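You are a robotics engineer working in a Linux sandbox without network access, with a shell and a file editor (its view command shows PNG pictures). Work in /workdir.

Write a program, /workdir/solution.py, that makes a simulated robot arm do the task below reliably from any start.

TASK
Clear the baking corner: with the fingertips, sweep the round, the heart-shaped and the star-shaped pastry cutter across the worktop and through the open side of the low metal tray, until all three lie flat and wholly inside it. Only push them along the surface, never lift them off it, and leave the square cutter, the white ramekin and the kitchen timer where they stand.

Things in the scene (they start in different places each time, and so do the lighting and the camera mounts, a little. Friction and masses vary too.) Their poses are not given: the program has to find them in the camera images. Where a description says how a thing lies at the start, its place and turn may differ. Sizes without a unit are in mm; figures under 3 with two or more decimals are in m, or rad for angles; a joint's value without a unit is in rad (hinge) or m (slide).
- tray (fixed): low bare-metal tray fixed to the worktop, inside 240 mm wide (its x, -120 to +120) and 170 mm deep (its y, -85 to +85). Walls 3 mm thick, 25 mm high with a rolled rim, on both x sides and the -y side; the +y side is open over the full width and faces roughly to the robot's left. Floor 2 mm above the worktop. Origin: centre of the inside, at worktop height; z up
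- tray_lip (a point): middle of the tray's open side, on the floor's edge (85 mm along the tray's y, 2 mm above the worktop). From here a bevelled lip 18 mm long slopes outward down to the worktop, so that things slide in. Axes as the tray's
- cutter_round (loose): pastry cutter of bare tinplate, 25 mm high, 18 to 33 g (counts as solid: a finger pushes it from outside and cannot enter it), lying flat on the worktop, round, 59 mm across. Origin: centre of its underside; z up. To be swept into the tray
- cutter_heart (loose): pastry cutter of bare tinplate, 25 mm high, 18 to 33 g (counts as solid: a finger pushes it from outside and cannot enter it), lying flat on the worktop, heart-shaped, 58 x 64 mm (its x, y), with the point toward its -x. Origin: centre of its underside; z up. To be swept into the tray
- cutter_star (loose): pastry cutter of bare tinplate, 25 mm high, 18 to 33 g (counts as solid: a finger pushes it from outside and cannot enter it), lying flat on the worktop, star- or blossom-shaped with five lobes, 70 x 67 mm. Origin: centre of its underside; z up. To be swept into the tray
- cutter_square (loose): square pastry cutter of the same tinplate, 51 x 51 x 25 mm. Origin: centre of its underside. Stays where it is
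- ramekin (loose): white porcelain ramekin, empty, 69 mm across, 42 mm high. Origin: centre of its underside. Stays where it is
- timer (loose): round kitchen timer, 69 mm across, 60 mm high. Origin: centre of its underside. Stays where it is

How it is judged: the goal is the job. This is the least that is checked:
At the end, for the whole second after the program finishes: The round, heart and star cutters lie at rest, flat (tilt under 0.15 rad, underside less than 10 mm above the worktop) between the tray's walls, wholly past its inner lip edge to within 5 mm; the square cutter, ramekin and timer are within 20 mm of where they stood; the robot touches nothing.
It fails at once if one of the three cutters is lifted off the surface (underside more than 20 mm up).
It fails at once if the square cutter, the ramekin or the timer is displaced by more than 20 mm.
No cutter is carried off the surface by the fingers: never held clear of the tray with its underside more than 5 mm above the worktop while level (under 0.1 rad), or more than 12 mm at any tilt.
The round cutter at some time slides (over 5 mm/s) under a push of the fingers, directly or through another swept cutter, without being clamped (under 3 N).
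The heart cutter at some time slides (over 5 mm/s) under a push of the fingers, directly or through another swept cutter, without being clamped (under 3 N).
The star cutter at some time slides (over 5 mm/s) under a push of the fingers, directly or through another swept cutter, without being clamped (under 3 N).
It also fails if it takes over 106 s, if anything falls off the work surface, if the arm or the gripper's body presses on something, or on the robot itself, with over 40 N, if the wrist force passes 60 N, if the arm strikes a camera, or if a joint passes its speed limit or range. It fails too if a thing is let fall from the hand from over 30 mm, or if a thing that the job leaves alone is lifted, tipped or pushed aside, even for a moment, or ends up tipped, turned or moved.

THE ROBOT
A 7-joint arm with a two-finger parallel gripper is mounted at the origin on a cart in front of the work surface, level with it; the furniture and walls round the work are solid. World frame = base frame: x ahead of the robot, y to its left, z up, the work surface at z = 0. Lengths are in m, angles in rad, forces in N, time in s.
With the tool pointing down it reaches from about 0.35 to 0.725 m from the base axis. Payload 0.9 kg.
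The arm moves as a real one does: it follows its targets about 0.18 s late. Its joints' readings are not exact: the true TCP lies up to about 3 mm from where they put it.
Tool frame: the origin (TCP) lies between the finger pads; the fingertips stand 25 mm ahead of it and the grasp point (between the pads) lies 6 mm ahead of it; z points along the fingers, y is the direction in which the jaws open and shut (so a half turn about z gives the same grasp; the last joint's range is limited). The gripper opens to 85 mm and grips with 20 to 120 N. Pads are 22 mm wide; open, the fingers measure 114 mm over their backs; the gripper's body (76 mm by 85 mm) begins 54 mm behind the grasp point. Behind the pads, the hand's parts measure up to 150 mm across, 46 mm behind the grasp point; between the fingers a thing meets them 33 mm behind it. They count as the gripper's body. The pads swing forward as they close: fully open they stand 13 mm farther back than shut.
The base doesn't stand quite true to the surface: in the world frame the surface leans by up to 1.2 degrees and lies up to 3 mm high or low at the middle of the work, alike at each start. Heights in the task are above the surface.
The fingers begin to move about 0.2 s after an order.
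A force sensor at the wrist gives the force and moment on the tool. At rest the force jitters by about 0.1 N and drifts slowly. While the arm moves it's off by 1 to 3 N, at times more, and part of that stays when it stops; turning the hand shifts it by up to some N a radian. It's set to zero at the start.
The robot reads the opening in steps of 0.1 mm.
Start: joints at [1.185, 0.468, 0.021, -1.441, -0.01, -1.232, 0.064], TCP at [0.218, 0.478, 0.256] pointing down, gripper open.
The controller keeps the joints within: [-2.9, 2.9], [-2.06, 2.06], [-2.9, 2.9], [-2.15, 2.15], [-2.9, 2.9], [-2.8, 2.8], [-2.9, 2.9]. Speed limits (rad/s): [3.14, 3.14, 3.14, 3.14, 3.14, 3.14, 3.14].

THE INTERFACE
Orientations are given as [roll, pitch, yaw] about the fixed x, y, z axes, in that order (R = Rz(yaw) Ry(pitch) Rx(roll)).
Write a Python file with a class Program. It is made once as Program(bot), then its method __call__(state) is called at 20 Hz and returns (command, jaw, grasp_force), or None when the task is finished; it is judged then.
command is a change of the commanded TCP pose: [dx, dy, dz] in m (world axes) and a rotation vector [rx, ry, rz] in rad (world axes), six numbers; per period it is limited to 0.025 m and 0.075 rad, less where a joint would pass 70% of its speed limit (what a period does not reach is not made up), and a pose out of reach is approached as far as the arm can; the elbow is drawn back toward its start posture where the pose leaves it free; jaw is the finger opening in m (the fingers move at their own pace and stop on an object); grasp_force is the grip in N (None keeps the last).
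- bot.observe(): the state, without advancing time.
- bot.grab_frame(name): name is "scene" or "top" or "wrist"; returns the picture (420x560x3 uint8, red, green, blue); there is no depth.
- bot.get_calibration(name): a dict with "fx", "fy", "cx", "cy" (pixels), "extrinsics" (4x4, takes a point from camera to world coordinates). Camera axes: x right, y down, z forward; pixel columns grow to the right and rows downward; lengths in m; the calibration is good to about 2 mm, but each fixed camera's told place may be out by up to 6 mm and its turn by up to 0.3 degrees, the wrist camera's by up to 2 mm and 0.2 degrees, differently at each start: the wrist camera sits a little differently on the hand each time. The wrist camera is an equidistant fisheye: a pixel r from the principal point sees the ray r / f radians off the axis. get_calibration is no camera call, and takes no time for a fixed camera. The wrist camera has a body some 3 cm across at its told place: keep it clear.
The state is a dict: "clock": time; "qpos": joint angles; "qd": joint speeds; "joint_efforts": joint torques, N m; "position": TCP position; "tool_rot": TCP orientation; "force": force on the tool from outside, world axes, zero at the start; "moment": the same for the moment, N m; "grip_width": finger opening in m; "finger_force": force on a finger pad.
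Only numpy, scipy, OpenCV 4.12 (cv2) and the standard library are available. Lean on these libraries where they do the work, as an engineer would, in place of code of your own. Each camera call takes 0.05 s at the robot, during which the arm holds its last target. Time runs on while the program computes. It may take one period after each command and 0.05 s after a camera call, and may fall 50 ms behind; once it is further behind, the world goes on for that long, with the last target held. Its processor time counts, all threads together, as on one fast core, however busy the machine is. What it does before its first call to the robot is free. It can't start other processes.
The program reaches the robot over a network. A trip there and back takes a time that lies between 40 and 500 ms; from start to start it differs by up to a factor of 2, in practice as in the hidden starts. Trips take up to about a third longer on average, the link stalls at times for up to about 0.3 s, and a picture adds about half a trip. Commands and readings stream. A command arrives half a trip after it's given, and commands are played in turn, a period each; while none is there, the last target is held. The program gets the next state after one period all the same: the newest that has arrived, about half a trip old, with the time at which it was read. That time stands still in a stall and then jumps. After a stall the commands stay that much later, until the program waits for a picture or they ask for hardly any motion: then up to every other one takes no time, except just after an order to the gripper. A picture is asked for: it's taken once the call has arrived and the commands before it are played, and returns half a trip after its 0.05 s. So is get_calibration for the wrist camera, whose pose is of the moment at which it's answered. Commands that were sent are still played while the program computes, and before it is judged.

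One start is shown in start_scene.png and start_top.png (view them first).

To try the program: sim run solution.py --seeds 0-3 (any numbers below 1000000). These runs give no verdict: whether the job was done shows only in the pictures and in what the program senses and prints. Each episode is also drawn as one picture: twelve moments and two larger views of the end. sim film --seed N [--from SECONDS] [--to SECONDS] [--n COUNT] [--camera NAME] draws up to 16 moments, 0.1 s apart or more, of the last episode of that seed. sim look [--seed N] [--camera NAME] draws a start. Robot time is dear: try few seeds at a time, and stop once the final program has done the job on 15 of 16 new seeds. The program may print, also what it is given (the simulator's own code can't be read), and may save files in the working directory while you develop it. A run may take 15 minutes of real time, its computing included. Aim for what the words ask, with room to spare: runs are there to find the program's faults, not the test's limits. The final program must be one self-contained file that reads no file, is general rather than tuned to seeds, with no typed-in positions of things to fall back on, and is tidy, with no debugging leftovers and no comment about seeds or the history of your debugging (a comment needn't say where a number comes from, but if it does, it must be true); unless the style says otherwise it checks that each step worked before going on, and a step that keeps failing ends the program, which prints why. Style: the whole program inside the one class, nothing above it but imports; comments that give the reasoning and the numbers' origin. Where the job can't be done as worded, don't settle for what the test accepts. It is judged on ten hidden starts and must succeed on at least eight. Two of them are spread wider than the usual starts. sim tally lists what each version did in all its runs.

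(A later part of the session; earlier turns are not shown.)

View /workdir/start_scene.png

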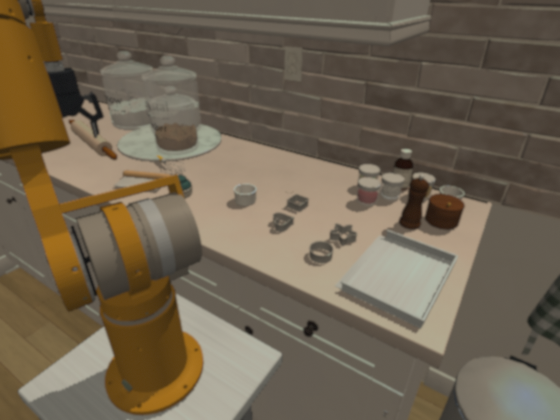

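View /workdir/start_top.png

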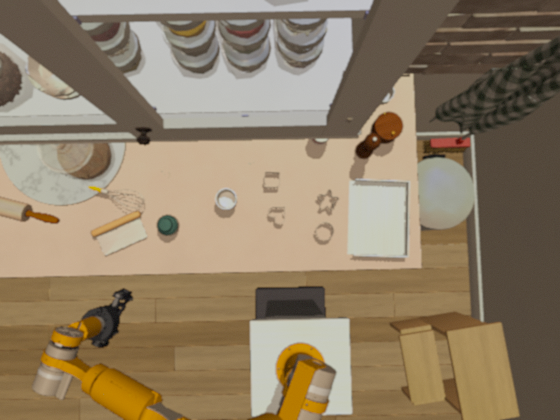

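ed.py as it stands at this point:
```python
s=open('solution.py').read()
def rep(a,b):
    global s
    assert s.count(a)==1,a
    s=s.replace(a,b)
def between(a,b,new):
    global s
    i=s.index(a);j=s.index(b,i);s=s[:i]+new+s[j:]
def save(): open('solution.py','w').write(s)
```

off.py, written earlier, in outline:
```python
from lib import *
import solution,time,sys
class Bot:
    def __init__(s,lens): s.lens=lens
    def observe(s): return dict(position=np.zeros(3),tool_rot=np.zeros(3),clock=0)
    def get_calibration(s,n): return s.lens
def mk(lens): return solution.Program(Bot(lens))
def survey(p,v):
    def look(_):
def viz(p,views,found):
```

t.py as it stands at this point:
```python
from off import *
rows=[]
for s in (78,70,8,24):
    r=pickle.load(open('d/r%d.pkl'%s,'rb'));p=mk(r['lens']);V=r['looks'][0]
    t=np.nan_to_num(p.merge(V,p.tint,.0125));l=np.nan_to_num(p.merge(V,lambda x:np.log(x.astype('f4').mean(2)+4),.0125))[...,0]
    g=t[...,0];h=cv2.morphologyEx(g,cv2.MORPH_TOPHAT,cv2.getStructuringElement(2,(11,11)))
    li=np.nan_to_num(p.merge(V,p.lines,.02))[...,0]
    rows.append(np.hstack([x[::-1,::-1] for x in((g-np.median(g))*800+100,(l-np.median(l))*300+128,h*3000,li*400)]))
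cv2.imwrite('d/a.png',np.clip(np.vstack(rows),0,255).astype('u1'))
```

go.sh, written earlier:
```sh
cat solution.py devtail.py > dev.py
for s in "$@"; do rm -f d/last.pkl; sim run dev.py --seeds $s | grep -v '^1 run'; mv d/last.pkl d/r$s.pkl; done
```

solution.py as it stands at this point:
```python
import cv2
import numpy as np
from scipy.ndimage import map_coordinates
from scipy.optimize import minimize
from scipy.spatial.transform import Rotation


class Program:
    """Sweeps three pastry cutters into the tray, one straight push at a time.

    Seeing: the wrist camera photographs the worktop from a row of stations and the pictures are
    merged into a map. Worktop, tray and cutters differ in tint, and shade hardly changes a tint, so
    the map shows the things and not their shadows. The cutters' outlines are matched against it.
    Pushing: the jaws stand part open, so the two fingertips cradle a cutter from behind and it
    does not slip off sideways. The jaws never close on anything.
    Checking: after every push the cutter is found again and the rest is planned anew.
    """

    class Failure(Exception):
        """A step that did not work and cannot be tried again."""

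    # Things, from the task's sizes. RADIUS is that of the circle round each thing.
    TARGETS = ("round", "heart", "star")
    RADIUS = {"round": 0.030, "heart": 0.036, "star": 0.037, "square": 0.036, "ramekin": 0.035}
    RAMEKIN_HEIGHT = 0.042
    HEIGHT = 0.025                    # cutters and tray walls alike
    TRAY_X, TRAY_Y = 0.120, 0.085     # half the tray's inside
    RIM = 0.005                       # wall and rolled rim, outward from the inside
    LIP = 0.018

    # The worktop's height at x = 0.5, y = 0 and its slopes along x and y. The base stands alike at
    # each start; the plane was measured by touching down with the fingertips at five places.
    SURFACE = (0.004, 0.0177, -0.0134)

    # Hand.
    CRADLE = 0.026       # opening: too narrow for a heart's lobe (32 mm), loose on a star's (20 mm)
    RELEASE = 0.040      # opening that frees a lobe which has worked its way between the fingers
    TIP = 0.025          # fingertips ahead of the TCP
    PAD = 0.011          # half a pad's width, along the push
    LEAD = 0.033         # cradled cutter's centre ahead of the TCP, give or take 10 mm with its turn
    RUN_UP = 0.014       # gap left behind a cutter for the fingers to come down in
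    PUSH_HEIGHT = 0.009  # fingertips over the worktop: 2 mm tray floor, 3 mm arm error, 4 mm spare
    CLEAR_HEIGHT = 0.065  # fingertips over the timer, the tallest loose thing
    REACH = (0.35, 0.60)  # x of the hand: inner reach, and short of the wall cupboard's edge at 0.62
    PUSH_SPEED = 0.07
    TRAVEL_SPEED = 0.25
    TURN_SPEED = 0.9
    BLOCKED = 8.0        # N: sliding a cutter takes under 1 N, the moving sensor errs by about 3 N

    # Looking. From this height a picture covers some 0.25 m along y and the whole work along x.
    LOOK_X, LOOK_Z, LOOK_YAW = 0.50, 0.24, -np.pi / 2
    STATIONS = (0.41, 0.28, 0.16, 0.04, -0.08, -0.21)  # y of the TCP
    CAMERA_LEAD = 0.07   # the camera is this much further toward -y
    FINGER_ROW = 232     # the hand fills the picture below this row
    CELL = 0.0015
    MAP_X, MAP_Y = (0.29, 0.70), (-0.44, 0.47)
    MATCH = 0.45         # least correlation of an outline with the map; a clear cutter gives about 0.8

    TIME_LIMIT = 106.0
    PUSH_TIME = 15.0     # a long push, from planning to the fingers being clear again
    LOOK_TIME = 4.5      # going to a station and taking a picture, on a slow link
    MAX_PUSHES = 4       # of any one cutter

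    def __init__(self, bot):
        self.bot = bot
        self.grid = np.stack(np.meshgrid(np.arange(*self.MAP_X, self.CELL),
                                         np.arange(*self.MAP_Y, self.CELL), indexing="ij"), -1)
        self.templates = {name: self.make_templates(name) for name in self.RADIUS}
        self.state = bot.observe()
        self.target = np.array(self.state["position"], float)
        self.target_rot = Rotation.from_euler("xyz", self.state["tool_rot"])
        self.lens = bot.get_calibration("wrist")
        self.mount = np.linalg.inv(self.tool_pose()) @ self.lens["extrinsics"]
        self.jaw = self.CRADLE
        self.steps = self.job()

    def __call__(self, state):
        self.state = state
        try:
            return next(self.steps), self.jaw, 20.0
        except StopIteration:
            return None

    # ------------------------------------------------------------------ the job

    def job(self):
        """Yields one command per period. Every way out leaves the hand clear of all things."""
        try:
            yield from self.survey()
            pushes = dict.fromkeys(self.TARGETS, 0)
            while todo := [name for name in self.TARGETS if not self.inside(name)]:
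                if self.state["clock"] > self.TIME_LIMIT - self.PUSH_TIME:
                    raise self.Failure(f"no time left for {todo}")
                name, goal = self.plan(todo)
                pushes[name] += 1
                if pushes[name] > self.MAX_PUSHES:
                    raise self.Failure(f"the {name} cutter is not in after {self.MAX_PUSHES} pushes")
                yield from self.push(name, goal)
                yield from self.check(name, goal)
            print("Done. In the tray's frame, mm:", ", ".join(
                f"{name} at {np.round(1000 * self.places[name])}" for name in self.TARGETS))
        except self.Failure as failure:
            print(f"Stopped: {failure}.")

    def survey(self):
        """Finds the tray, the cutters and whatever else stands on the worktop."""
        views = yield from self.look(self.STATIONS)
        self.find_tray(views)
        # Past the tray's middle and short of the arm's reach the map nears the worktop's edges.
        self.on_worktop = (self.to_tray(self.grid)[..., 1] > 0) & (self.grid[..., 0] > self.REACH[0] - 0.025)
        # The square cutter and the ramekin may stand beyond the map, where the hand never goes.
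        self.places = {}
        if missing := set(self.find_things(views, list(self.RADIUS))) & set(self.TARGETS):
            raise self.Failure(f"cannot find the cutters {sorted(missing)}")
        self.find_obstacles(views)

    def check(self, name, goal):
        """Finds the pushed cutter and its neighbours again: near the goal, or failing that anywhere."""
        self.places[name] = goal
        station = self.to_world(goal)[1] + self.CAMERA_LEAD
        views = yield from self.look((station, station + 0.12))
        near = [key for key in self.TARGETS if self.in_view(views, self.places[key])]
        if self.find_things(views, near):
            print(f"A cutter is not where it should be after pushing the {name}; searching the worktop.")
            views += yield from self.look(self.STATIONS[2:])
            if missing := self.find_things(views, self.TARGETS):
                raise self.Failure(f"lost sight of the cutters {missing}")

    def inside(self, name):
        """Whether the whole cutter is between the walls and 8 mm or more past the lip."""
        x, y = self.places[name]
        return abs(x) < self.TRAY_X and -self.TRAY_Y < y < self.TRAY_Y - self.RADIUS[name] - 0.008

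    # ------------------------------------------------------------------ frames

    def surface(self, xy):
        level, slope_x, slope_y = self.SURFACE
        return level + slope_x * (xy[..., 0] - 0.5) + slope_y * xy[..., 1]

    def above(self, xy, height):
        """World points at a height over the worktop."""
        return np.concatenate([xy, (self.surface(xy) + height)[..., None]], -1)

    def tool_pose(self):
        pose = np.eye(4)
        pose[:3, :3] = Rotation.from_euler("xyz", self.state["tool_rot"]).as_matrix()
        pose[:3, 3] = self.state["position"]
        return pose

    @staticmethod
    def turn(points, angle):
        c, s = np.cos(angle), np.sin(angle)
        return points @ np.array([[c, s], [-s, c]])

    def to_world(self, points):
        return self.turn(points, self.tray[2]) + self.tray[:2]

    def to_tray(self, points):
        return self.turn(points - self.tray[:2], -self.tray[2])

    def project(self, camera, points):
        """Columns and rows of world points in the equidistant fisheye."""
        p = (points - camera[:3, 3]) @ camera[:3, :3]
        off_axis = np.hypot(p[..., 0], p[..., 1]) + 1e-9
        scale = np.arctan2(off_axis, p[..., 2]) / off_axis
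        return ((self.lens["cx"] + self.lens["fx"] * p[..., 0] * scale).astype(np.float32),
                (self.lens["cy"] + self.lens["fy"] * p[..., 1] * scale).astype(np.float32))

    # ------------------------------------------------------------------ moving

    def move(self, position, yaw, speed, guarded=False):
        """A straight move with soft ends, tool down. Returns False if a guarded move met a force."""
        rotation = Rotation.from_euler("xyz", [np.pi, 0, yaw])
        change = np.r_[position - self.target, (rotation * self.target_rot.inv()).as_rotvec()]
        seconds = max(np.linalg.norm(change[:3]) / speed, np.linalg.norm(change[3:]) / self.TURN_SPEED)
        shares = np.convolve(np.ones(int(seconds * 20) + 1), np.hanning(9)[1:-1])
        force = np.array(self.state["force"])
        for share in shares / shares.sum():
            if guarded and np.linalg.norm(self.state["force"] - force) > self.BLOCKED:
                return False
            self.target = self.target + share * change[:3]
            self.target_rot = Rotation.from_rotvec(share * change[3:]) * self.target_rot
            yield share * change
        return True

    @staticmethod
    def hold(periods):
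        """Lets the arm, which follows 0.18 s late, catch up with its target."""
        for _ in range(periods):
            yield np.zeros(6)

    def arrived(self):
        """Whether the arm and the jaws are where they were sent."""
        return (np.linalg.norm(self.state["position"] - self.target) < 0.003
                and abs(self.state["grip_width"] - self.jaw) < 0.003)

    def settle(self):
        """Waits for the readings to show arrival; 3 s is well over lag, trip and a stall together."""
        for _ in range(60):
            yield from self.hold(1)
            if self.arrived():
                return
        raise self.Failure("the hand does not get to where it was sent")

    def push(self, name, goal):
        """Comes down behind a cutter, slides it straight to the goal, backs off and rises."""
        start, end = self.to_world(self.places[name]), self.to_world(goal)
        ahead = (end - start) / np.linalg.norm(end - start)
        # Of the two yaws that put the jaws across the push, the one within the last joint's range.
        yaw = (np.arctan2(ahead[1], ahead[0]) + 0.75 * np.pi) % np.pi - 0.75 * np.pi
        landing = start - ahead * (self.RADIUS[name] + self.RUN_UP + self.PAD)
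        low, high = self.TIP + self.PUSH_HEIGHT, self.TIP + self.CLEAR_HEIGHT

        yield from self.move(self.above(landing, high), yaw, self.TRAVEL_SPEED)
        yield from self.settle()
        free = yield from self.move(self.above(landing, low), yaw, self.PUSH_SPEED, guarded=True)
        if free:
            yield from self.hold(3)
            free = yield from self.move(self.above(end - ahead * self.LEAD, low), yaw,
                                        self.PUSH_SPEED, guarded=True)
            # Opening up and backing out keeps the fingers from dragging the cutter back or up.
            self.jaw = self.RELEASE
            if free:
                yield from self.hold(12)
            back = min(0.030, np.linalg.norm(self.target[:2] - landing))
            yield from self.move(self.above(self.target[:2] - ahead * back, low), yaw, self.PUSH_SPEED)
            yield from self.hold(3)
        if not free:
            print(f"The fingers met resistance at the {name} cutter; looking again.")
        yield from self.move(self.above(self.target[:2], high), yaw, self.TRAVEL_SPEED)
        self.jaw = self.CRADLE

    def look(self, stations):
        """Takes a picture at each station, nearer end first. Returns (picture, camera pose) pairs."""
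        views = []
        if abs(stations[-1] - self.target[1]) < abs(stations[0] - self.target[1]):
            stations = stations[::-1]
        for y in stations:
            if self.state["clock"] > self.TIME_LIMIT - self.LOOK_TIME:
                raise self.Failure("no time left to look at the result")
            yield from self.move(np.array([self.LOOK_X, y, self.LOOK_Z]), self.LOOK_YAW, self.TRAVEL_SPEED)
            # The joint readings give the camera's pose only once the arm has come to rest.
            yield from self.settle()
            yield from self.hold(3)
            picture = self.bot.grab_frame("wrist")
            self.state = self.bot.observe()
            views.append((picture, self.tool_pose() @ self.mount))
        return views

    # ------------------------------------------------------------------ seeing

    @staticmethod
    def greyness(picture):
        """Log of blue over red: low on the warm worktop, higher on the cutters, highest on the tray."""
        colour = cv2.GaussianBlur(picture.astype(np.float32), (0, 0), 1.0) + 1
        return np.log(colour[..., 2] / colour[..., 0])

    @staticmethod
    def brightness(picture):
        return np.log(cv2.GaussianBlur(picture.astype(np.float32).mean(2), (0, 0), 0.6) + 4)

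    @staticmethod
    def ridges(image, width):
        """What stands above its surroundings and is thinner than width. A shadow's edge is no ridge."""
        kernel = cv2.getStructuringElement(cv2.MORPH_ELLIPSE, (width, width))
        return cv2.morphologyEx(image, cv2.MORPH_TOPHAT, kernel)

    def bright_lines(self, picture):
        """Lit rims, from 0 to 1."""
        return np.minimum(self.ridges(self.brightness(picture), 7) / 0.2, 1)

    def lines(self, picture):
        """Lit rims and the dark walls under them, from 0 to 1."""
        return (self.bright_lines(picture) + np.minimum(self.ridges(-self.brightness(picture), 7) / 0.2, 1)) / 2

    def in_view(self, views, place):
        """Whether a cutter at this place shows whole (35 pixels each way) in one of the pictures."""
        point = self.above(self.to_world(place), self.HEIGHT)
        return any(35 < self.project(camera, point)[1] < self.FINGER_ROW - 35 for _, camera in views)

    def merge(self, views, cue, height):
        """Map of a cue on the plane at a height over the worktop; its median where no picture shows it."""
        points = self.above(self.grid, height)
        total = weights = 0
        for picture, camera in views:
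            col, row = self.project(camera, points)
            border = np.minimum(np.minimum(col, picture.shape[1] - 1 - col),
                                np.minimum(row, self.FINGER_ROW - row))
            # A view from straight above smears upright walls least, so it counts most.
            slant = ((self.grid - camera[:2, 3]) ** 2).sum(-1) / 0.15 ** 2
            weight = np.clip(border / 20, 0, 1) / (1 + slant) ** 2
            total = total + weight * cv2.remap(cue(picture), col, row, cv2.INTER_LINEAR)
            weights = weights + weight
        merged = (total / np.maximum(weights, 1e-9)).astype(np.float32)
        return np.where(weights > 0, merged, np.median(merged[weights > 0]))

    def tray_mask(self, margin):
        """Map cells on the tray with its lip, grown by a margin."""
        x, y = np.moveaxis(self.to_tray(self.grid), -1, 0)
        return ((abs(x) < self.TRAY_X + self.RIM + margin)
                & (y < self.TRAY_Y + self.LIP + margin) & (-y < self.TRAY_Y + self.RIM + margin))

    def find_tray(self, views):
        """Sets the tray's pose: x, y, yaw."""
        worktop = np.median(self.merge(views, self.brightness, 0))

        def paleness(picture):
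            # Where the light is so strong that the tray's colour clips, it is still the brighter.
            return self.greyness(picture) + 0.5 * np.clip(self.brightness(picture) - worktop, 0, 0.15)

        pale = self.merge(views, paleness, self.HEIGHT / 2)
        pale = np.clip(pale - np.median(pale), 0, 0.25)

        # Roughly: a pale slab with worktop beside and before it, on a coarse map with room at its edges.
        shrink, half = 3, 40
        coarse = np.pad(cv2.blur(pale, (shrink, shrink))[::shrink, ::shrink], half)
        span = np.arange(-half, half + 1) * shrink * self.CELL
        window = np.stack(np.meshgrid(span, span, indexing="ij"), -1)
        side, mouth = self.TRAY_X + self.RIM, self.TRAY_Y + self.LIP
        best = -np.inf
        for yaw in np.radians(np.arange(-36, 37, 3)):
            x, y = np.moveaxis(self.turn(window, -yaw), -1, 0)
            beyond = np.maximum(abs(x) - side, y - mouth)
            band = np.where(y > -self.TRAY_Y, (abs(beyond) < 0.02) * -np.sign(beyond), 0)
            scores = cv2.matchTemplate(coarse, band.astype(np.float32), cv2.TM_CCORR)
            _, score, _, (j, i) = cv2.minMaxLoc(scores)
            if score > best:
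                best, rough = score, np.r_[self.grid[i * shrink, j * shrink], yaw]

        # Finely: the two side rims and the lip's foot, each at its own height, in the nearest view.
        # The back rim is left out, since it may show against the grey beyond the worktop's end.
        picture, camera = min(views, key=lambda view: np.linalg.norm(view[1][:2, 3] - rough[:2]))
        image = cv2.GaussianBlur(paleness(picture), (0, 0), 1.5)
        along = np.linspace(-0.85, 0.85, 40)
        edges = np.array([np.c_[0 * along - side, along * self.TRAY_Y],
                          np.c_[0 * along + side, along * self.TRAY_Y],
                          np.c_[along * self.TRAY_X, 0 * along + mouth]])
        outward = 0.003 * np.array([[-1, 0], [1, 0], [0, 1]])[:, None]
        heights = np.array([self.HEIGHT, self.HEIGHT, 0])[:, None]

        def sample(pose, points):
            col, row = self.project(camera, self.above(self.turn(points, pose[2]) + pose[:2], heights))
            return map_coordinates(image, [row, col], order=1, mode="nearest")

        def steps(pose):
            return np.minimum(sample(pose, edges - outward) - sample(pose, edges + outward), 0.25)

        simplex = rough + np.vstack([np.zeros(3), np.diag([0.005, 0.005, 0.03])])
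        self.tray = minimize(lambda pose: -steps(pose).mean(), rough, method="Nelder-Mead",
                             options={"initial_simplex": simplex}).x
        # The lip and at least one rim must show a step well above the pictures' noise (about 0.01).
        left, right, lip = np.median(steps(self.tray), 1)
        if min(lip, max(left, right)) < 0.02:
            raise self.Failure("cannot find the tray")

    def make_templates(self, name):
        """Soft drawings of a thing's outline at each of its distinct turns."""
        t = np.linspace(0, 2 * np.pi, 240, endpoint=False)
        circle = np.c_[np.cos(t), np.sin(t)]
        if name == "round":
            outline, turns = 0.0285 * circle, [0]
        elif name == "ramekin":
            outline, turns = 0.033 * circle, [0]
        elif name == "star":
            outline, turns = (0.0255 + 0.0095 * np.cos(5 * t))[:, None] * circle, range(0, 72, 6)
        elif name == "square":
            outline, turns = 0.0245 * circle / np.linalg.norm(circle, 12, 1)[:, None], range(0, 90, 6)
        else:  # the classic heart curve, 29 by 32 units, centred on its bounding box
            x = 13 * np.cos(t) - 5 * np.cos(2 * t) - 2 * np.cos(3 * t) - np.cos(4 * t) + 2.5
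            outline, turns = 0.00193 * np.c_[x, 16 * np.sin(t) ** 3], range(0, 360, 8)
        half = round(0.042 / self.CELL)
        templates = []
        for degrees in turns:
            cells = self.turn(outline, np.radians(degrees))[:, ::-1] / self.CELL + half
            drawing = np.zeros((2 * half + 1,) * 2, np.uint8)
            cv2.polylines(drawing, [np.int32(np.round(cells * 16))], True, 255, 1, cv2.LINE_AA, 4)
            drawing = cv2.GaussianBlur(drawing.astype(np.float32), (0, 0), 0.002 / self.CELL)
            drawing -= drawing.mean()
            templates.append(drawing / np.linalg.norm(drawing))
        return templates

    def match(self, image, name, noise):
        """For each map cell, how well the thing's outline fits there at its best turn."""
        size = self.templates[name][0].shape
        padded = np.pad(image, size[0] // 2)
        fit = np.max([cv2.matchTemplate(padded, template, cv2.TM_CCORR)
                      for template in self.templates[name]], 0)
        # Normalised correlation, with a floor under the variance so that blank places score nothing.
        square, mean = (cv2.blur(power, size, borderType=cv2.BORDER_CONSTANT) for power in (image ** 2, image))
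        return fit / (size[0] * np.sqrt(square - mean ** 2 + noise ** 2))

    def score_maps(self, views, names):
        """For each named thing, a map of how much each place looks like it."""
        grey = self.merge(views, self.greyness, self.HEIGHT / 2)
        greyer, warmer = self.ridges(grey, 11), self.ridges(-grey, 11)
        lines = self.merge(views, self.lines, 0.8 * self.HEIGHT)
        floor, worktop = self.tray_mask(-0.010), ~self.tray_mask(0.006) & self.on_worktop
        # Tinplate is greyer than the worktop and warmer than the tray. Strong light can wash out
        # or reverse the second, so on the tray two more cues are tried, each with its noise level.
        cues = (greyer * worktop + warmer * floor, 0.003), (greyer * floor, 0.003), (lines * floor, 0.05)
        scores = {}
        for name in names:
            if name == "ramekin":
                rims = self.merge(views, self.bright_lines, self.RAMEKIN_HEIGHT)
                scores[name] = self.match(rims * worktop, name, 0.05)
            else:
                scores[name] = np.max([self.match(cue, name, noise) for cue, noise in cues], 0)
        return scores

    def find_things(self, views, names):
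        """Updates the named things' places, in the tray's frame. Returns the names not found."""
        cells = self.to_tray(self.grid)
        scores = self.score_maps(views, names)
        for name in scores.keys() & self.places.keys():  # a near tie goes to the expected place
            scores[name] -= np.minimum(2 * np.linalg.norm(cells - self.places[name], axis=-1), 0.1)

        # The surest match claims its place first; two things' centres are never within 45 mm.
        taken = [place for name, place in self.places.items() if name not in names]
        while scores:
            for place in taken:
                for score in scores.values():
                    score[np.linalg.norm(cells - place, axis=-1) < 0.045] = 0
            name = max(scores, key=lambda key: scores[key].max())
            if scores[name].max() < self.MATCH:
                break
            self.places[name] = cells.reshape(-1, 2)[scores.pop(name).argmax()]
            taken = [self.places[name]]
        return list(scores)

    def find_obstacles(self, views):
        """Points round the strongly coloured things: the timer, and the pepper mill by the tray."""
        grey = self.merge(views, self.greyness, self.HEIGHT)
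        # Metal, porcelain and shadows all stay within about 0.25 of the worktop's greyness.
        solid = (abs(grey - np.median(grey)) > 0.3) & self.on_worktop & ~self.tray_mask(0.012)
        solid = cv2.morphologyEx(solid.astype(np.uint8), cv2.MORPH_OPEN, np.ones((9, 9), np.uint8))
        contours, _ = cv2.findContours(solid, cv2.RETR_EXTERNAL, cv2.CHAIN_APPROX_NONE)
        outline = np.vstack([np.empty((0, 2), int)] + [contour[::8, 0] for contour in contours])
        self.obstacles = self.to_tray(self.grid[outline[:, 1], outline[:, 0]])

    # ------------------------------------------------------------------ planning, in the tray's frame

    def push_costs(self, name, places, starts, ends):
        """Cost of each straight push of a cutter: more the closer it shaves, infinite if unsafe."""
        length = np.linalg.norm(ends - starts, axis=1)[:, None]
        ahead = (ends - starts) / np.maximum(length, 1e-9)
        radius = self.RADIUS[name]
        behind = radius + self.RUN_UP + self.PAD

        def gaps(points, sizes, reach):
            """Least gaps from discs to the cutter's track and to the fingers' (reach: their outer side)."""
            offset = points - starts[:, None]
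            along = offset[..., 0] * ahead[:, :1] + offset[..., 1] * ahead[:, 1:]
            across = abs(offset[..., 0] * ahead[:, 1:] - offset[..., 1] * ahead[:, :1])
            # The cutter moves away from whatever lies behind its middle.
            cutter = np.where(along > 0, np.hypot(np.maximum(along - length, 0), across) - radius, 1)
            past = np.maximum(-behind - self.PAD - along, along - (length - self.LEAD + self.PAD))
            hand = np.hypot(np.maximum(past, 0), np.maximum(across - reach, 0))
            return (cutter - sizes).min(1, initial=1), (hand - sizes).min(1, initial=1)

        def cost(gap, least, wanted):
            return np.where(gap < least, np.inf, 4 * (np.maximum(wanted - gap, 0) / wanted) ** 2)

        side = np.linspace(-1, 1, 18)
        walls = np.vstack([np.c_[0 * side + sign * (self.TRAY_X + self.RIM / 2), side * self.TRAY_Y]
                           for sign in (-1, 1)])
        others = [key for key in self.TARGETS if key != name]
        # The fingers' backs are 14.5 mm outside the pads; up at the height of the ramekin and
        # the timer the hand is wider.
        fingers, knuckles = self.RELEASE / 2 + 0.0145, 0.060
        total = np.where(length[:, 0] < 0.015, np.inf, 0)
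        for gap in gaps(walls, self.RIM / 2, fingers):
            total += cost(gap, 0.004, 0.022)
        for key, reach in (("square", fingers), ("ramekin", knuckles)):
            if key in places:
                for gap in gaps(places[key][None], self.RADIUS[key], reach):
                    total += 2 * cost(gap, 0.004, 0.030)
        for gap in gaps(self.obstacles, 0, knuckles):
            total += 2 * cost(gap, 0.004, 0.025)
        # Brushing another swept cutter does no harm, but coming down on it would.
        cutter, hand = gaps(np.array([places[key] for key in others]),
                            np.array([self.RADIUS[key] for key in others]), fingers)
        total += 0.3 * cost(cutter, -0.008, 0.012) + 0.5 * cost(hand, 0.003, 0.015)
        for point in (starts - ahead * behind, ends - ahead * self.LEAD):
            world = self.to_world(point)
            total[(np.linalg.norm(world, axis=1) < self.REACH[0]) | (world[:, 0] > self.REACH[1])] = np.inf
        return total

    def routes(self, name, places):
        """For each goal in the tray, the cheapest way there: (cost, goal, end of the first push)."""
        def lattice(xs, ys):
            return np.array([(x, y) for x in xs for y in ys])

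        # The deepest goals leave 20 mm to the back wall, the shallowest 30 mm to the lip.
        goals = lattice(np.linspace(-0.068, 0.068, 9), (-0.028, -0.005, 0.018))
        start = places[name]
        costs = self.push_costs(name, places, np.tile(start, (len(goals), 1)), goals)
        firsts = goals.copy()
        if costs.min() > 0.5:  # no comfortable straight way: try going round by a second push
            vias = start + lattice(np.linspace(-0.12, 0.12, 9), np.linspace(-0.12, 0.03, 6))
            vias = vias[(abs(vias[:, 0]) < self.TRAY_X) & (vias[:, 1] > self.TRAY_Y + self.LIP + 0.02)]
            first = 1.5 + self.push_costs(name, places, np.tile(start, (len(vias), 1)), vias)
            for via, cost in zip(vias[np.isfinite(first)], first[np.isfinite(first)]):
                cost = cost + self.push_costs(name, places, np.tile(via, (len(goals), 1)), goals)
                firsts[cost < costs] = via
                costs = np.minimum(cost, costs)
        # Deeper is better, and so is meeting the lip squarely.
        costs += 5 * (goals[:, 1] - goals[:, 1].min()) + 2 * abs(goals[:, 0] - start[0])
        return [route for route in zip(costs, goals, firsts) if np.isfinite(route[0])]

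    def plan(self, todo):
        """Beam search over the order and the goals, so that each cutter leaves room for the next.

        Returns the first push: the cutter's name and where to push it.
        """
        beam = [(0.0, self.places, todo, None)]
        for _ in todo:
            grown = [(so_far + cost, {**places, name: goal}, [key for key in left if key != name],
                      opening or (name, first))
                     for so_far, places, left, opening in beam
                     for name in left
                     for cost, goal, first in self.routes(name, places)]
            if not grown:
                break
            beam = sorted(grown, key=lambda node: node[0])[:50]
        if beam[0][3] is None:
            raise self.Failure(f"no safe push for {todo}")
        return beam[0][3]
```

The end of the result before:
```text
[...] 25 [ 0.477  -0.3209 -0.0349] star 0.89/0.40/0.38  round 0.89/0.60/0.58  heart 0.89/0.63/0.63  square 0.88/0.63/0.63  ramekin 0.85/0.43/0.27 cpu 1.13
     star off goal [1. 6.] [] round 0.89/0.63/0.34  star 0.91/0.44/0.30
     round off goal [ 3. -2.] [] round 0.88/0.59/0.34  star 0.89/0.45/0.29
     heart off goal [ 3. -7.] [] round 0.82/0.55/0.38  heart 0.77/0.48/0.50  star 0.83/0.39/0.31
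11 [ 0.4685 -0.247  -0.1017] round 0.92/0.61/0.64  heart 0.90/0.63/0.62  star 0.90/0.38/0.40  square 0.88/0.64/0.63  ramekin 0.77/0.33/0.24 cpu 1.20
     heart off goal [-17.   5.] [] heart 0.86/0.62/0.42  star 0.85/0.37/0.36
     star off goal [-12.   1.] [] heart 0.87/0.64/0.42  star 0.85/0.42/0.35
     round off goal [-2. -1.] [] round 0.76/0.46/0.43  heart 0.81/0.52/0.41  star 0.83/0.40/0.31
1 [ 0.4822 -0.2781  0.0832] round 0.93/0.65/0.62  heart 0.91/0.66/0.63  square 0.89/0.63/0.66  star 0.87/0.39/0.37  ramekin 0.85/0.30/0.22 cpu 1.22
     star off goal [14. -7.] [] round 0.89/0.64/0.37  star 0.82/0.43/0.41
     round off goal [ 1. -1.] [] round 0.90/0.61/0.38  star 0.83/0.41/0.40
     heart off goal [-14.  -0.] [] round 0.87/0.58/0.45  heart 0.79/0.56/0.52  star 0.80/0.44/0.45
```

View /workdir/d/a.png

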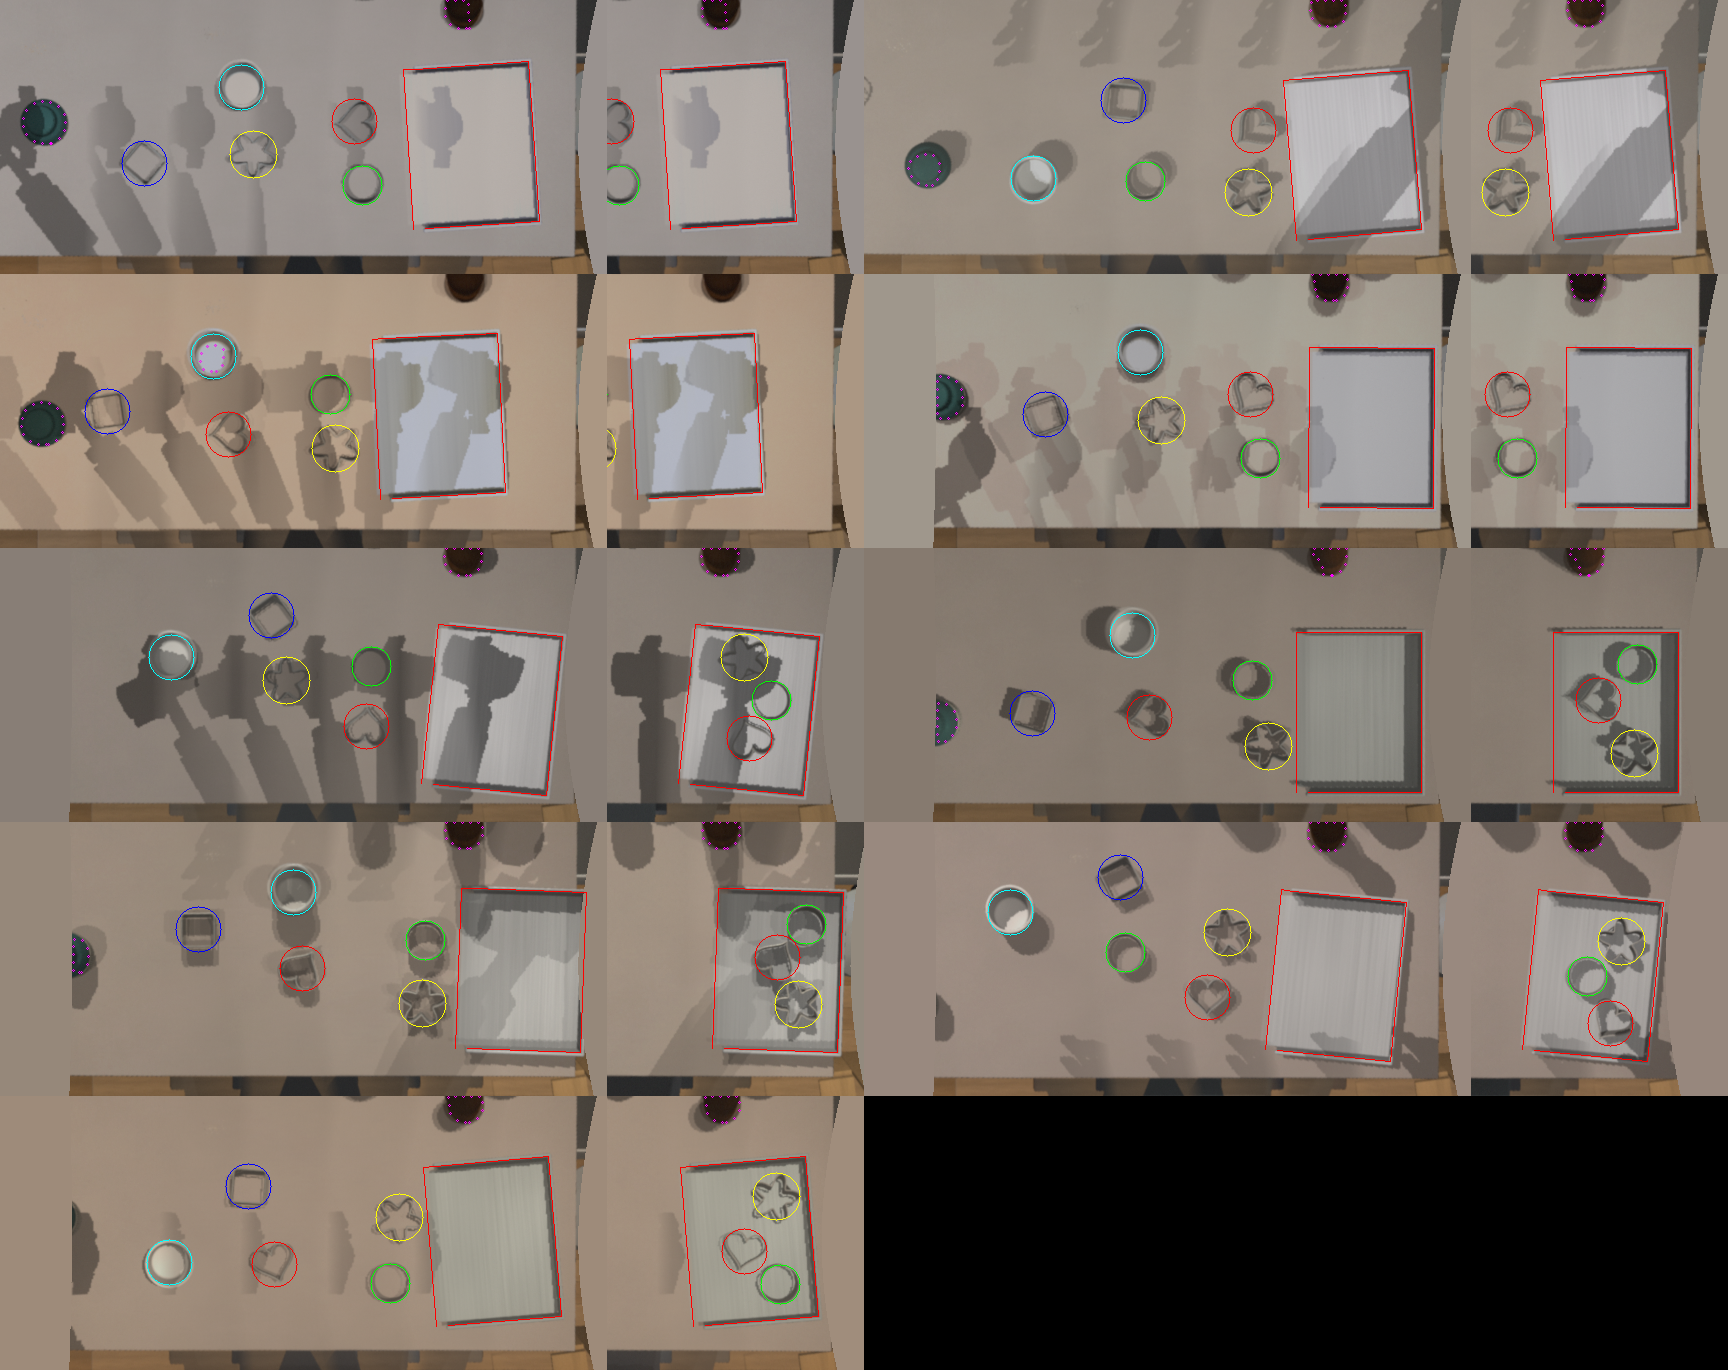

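```bash
cd /workdir; python3 - <<'E'
from ed import *
rep("        picture, camera = min(views, key=lambda view: np.linalg.norm(view[1][:2, 3] - rough[:2]))\n",
"        picture, camera = min(views, key=lambda view: abs(view[1][1, 3] - rough[1] - self.TRAY_Y / 2))\n")
rep("each at its own height, in the nearest view.","each at its own height, seen from above.")
rep("[..., 1] > 0) & (self.grid[..., 0] > self.REACH[0] - 0.025)","[..., 1] > -0.06) & (self.grid[..., 0] > self.REACH[0] - 0.025)")
rep("Past the tray's middle and short","Toward the tray's back and short")
rep("        # Metal, porcelain and shadows all stay within about 0.25 of the worktop's greyness.\n","        # The threshold is well above the cutters' and the shadows' difference from the worktop.\n")
rep('''            total += cost(gap, 0.004, 0.022)
''','''            total += cost(gap, 0.004, 0.015 + self.WANDER[name])
''')
rep("total += 2 * cost(gap, 0.004, 0.030)","total += 2 * cost(gap, 0.004, 0.020 + self.WANDER[name])")
rep("total += 2 * cost(gap, 0.004, 0.025)","total += 2 * cost(gap, 0.004, 0.020 + self.WANDER[name])")
rep("    RUN_UP = ",'''    WANDER = {"round": 0.003, "heart": 0.017, "star": 0.017}  # lobes can seat a cutter this far aside
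    RUN_UP = ''')
save()
E
cat > t.py <<'E'
from off import *
r=pickle.load(open('d/r1.pkl','rb'));p=mk(r['lens']);rng=np.random.default_rng(0);import collections
res=collections.Counter();cpu=[];gx=[]
for it in range(80):
    p.tray=np.array([rng.uniform(.44,.51),rng.uniform(-.33,-.18),rng.uniform(-.25,.25)]);p.obstacles=p.to_tray(np.array([[.672,-.229]]))
    while 1:
        n=list(rng.permutation(p.TARGETS))+list(rng.permutation(['square','ramekin']))
        P=np.array([(-.05,.17),(.05,.17),(0,.33),(.11,.35),(0,.5)])+rng.uniform(-1,1,(5,2))*[.05,.035]
        D=np.linalg.norm(P[:,None]-P,axis=-1)+np.eye(5)
        if D.min()>.078 and D[3:].min()>.09 and p.to_world(P)[:,0].min()>.36: break
    p.places=dict(zip(map(str,n),P));k=0;log=[]
    try:
        while todo:=[a for a in p.TARGETS if not p.inside(a)]:
            t=time.process_time();a,g=p.plan(todo);cpu.append(time.process_time()-t);log.append((a,(p.places[a]*1e3).round(),(g*1e3).round()));p.places[a]=g+rng.uniform(-1,1,2)*[p.WANDER[a],.008];k+=1
            if k>8: break
        res[k]+=1
        if k>4 or it<4: print(log)
    except p.Failure as e: res['fail']+=1;print(e,p.tray,{a:(q*1e3).round() for a,q in p.places.items()})
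print(res,max(cpu))
E
python3 t.py; sim film --seed 11 --from 18 --to 25 --n 12 --camera wrist
```

```text
no safe push for ['heart'] [ 0.4846 -0.2895 -0.2295] {'round': array([ 37., -30.]), 'heart': array([ 69., 162.]), 'star': array([-49., -31.]), 'square': array([113., 337.]), 'ramekin': array([ -1., 527.])}
[('heart', array([-77., 179.]), array([ 51., -28.])), ('round', array([  8., 193.]), array([-68., -28.])), ('star', array([ 29., 312.]), array([-17.,  18.]))]
[('heart', array([ -5., 167.]), array([-51., -28.])), ('round', array([ 76., 170.]), array([ 68., -28.])), ('star', array([  3., 350.]), array([17., 18.]))]
[('round', array([-44., 153.]), array([ 68., -28.])), ('star', array([ 24., 197.]), array([-51., -28.])), ('heart', array([-27., 304.]), array([17., 18.]))]
no safe push for ['round'] [ 0.5072 -0.3249 -0.1834] {'heart': array([  1., -33.]), 'round': array([ 76., 177.]), 'star': array([-50.,  20.]), 'square': array([138., 342.]), 'ramekin': array([-39., 503.])}
no safe push for ['heart'] [ 0.4691 -0.2756  0.2197] {'round': array([-70., -25.]), 'star': array([  4., -26.]), 'heart': array([ -5., 296.]), 'ramekin': array([ 66., 363.]), 'square': array([ 19., 505.])}
no safe push for ['star'] [ 0.4988 -0.2185 -0.1885] {'round': array([ 36., -30.]), 'star': array([ 69., 144.]), 'heart': array([-61., -20.]), 'square': array([ 80., 340.]), 'ramekin': array([ 42., 475.])}
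no safe push for ['heart'] [ 0.5023 -0.2217 -0.074 ] {'star': array([-29., -21.]), 'round': array([ 70., -23.]), 'heart': array([ 41., 328.]), 'ramekin': array([131., 328.]), 'square': array([ 15., 474.])}
no safe push for ['round'] [ 0.5036 -0.3105 -0.2251] {'heart': array([-0., 26.]), 'star': array([ 41., -36.]), 'round': array([ 50., 308.]), 'square': array([135., 342.]), 'ramekin': array([ 37., 521.])}
Counter({3: 61, 4: 13, 'fail': 6}) 1.351397929
picture: /workdir/pics/part_1_11.png
```

View /workdir/pics/part_1_11.png

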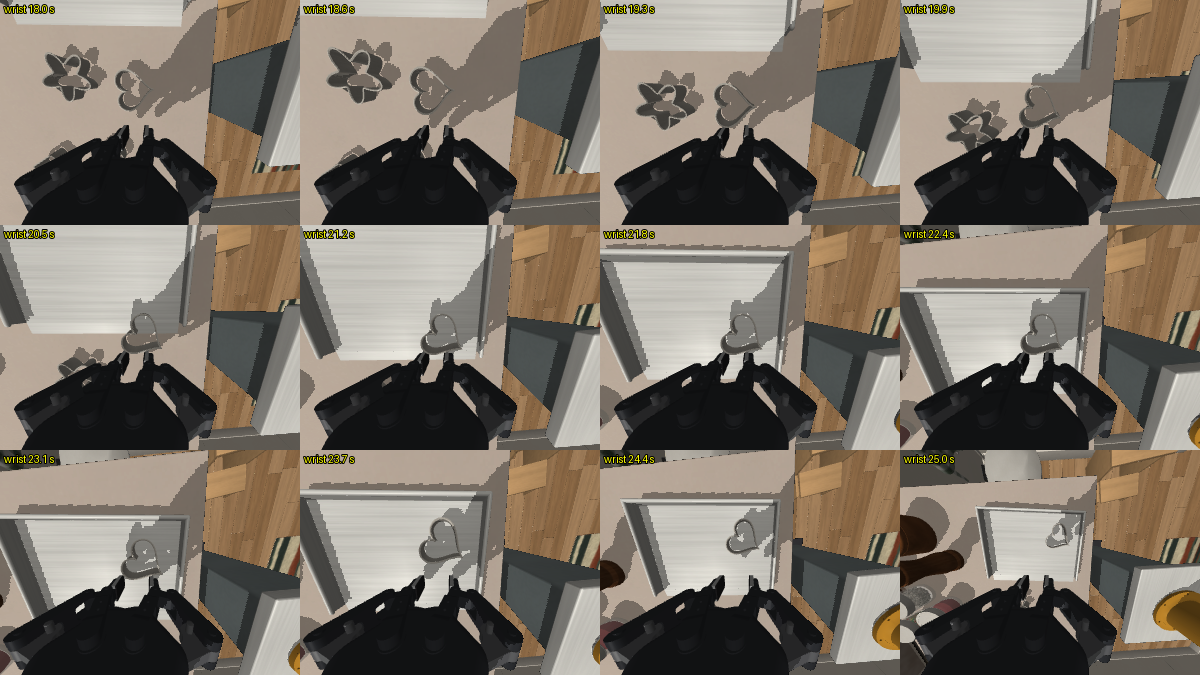

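```bash
cd /workdir; python3 - <<'E'
from ed import *
between("    REACH = ","    PUSH_SPEED",'''    REACH = (0.35, 0.63)  # x of the hand: from the arm's inner reach to well short of the back wall's jars
    # The wall cupboard begins at x = 0.62, z = 0.46 and the wrist's top is 0.31 above the TCP (both
    # measured in the fixed cameras), so beyond this x the hand stays down at its clear height.
    LOW_BEYOND = 0.56
''')
rep('''        yield from self.move(self.above(landing, high), yaw, self.TRAVEL_SPEED)
        yield from self.settle()
''','''        if landing[0] > self.LOW_BEYOND:
            yield from self.move(self.above(np.r_[self.LOW_BEYOND, landing[1]], high), yaw, self.TRAVEL_SPEED)
        yield from self.move(self.above(landing, high), yaw, self.TRAVEL_SPEED)
        yield from self.settle()
''')
rep('''        self.jaw = self.CRADLE

    def look''','''        if self.target[0] > self.LOW_BEYOND:
            yield from self.move(np.r_[self.LOW_BEYOND, self.target[1:]], yaw, self.TRAVEL_SPEED)
        self.jaw = self.CRADLE

    def look''')
between("        # The fingers' backs","        total = np.where",'''        # Half the hand's width. The fingers' backs are 14.5 mm outside the pads; higher up it is
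        # wider, for which there are allowances at the ramekin's height and at the timer's.
        fingers, knuckles, linkage = self.RELEASE / 2 + 0.0145, 0.045, 0.065
''')
rep("gaps(self.obstacles, 0, knuckles)","gaps(self.obstacles, 0, linkage)")
rep("+ 2 * abs(goals[:, 0]","+ 3 * abs(goals[:, 0]")
save()
E
python3 t.py; bash go.sh 24 78 8 28 | grep -v drawn; python3 off.py 24 78 8 28
```

View /workdir/d/a.png

```text
[('round', array([-31., 181.]), array([ 68., -28.])), ('star', array([-36., 346.]), array([-51., -28.])), ('heart', array([ 69., 162.]), array([17., 18.]))]
[('round', array([ -7., 166.]), array([ 68., -28.])), ('heart', array([ 95., 170.]), array([-51., -28.])), ('star', array([ -7., 338.]), array([17., 18.]))]
[('star', array([-99., 195.]), array([ 51., -28.])), ('round', array([ 98., 202.]), array([-68., -28.])), ('heart', array([-35., 363.]), array([-95., 363.])), ('heart', array([-97., 370.]), array([-17.,  18.]))]
[('heart', array([  8., 181.]), array([-51., -28.])), ('star', array([-23., 344.]), array([ 51., -28.])), ('round', array([-99., 161.]), array([ 0., 18.]))]
no safe push for ['star'] [ 0.5098 -0.2774 -0.1645] {'round': array([-49., -31.]), 'star': array([ 99., 200.]), 'heart': array([ 25., -23.]), 'ramekin': array([130., 325.]), 'square': array([-19., 515.])}
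no safe push for ['star'] [ 0.4988 -0.3107 -0.1824] {'heart': array([-43., -29.]), 'star': array([100., 143.]), 'round': array([34., -4.]), 'ramekin': array([ 90., 375.]), 'square': array([  0., 471.])}
no safe push for ['round'] [ 0.4659 -0.1805  0.1678] {'heart': array([ 44., -33.]), 'round': array([ 83., 199.]), 'star': array([-39., -25.]), 'square': array([126., 373.]), 'ramekin': array([-21., 497.])}
no safe push for ['star'] [ 0.4737 -0.2477  0.0925] {'star': array([-97., 159.]), 'round': array([-33., -36.]), 'heart': array([ 59., -30.]), 'ramekin': array([101., 379.]), 'square': array([ 33., 517.])}
no safe push for ['star'] [ 0.4707 -0.2494  0.0366] {'star': array([-97., 137.]), 'round': array([-34., -33.]), 'heart': array([ 41., -20.]), 'square': array([114., 377.]), 'ramekin': array([-14., 522.])}
Counter({3: 62, 4: 13, 'fail': 5}) 2.5452956589999998
seed 24: ran (59.6 s, 3.32 s of it while the program computed)
  peaks (forces smoothed over 0.04 s; joint_speed as a share of its limit): {'wrist_N': 0.98, 'joint_speed': 0.23}
  printed:
    t=14.7 {'square': [16.0, 498.0], 'heart': [48.0, 189.0], 'round': [-48.0, 175.0], 'star': [8.0, 324.0], 'ramekin': [112.0, 356.0]} -> heart [ 51. -28.] cpu 0.67
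    t=29.5 {'square': [16.0, 498.0], 'heart': [47.0, -28.0], 'round': [-48.0, 175.0], 'star': [8.0, 324.0], 'ramekin': [112.0, 356.0]} -> round [-68. -28.] cpu 0.16
    t=42.7 {'square': [16.0, 498.0], 'heart': [47.0, -28.0], 'round': [-67.0, -32.0], 'star': [8.0, 324.0], 'ramekin': [112.0, 356.0]} -> star [-17.  18.] cpu 0.01
    Done. In the tray's frame, mm: round at [-67. -32.], heart at [ 47. -30.], star at [-18.  21.]
seed 78: ran (58.49 s, 3.14 s of it while the program computed)
  peaks (forces smoothed over 0.04 s; joint_speed as a share of its limit): {'wrist_N': 0.99, 'joint_speed': 0.23}
  printed:
    t=14.3 {'heart': [47.0, 181.0], 'round': [-50.0, 175.0], 'square': [2.0, 499.0], 'star': [6.0, 335.0], 'ramekin': [107.0, 348.0]} -> heart [ 51. -28.] cpu 0.64
    t=28.8 {'heart': [49.0, -19.0], 'round': [-50.0, 175.0], 'square': [2.0, 499.0], 'star': [6.0, 335.0], 'ramekin': [107.0, 348.0]} -> round [-68. -28.] cpu 0.23
    t=41.7 {'heart': [49.0, -19.0], 'round': [-70.0, -27.0], 'square': [2.0, 499.0], 'star': [6.0, 335.0], 'ramekin': [107.0, 348.0]} -> star [-17.  18.] cpu 0.01
    Done. In the tray's frame, mm: round at [-70. -27.], heart at [ 49. -19.], star at [-7. 19.]
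seed 8: ran (57.88 s, 3.79 s of it while the program computed)
  peaks (forces smoothed over 0.04 s; joint_speed as a share of its limit): {'wrist_N': 0.99, 'joint_speed': 0.23}
  printed:
    t=13.8 {'round': [41.0, 169.0], 'heart': [-12.0, 325.0], 'square': [32.0, 505.0], 'star': [-41.0, 166.0], 'ramekin': [106.0, 342.0]} -> star [-51. -28.] cpu 1.31
    t=29.2 {'round': [42.0, 169.0], 'heart': [-12.0, 325.0], 'square': [32.0, 505.0], 'star': [-55.0, -23.0], 'ramekin': [106.0, 342.0]} -> round [ 68. -28.] cpu 0.36
    t=41.7 {'round': [71.0, -30.0], 'heart': [-12.0, 325.0], 'square': [32.0, 505.0], 'star': [-55.0, -23.0], 'ramekin': [106.0, 342.0]} -> heart [17. 18.] cpu 0.00
    Done. In the tray's frame, mm: round at [ 69. -32.], heart at [17. 25.], star at [-55. -24.]
seed 28: ran (60.23 s, 3.09 s of it while the program computed)
  peaks (forces smoothed over 0.04 s; joint_speed as a share of its limit): {'wrist_N': 0.99, 'joint_speed': 0.23}
  printed:
    t=15.3 {'round': [8.0, 323.0], 'heart': [46.0, 188.0], 'square': [36.0, 487.0], 'star': [-51.0, 162.0], 'ramekin': [107.0, 351.0]} -> heart [ 17. -28.] cpu 0.69
    t=30.5 {'round': [8.0, 323.0], 'heart': [-2.0, -28.0], 'square': [36.0, 487.0], 'star': [-49.0, 163.0], 'ramekin': [107.0, 351.0]} -> round [68. 18.] cpu 0.05
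    t=45.6 {'round': [65.0, 15.0], 'heart': [-2.0, -26.0], 'square': [36.0, 487.0], 'star': [-51.0, 162.0], 'ramekin': [107.0, 351.0]} -> star [-68.  18.] cpu 0.01
    Done. In the tray's frame, mm: round at [65. 17.], heart at [ -2. -25.], star at [-67.  21.]
24 [ 0.4698 -0.3005 -0.0072] square 0.91/0.64/0.59  heart 0.88/0.59/0.64  round 0.86/0.56/0.59  star 0.86/0.35/0.33  ramekin 0.56/0.48/0.27 cpu 1.41
     heart off goal [-4. -0.] [] round 0.85/0.64/0.45  heart 0.90/0.58/0.54
     round off goal [ 1. -4.] [] round 0.90/0.60/0.47  heart 0.90/0.60/0.55
     star off goal [-1.  3.] [] round 0.80/0.55/0.45  heart 0.85/0.50/0.49  star 0.76/0.40/0.37
78 [ 0.4814 -0.2455  0.056 ] heart 0.95/0.64/0.64  round 0.93/0.63/0.78  square 0.93/0.64/0.64  star 0.88/0.37/0.38  ramekin 0.73/0.78/0.20 cpu 1.24
     heart off goal [-2.  9.] [] round 0.88/0.61/0.49  heart 0.91/0.64/0.52
     round off goal [-2.  1.] [] round 0.88/0.65/0.49  heart 0.93/0.64/0.52
     star off goal [10.  1.] [] round 0.82/0.61/0.43  heart 0.78/0.55/0.51  star 0.75/0.38/0.35
8 [ 0.4875 -0.1973  0.05  ] round 0.92/0.59/0.55  heart 0.90/0.65/0.61  square 0.89/0.61/0.65  star 0.88/0.38/0.34  ramekin 0.76/0.33/0.27 cpu 1.22
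     star off goal [-4.  5.] [] round 0.85/0.62/0.37  star 0.90/0.47/0.30
     round off goal [ 3. -2.] [] round 0.84/0.59/0.39  star 0.88/0.47/0.32
     heart off goal [-0.  7.] [] round 0.90/0.60/0.34  heart 0.74/0.42/0.54  star 0.86/0.44/0.34
28 [ 0.4595 -0.1905 -0.0994] round 0.94/0.60/0.60  heart 0.92/0.64/0.62  square 0.90/0.62/0.64  star 0.89/0.38/0.36  ramekin 0.78/0.26/0.26 cpu 1.23
     heart off goal [-19.   0.] [] heart 0.71/0.56/0.45  star 0.84/0.39/0.40
     round off goal [-3. -3.] [] round 0.75/0.62/0.44  heart 0.66/0.53/0.52  star 0.87/0.37/0.33
     star off goal [1. 3.] [] round 0.74/0.61/0.39  heart 0.64/0.49/0.56  star 0.76/0.40/0.32
```

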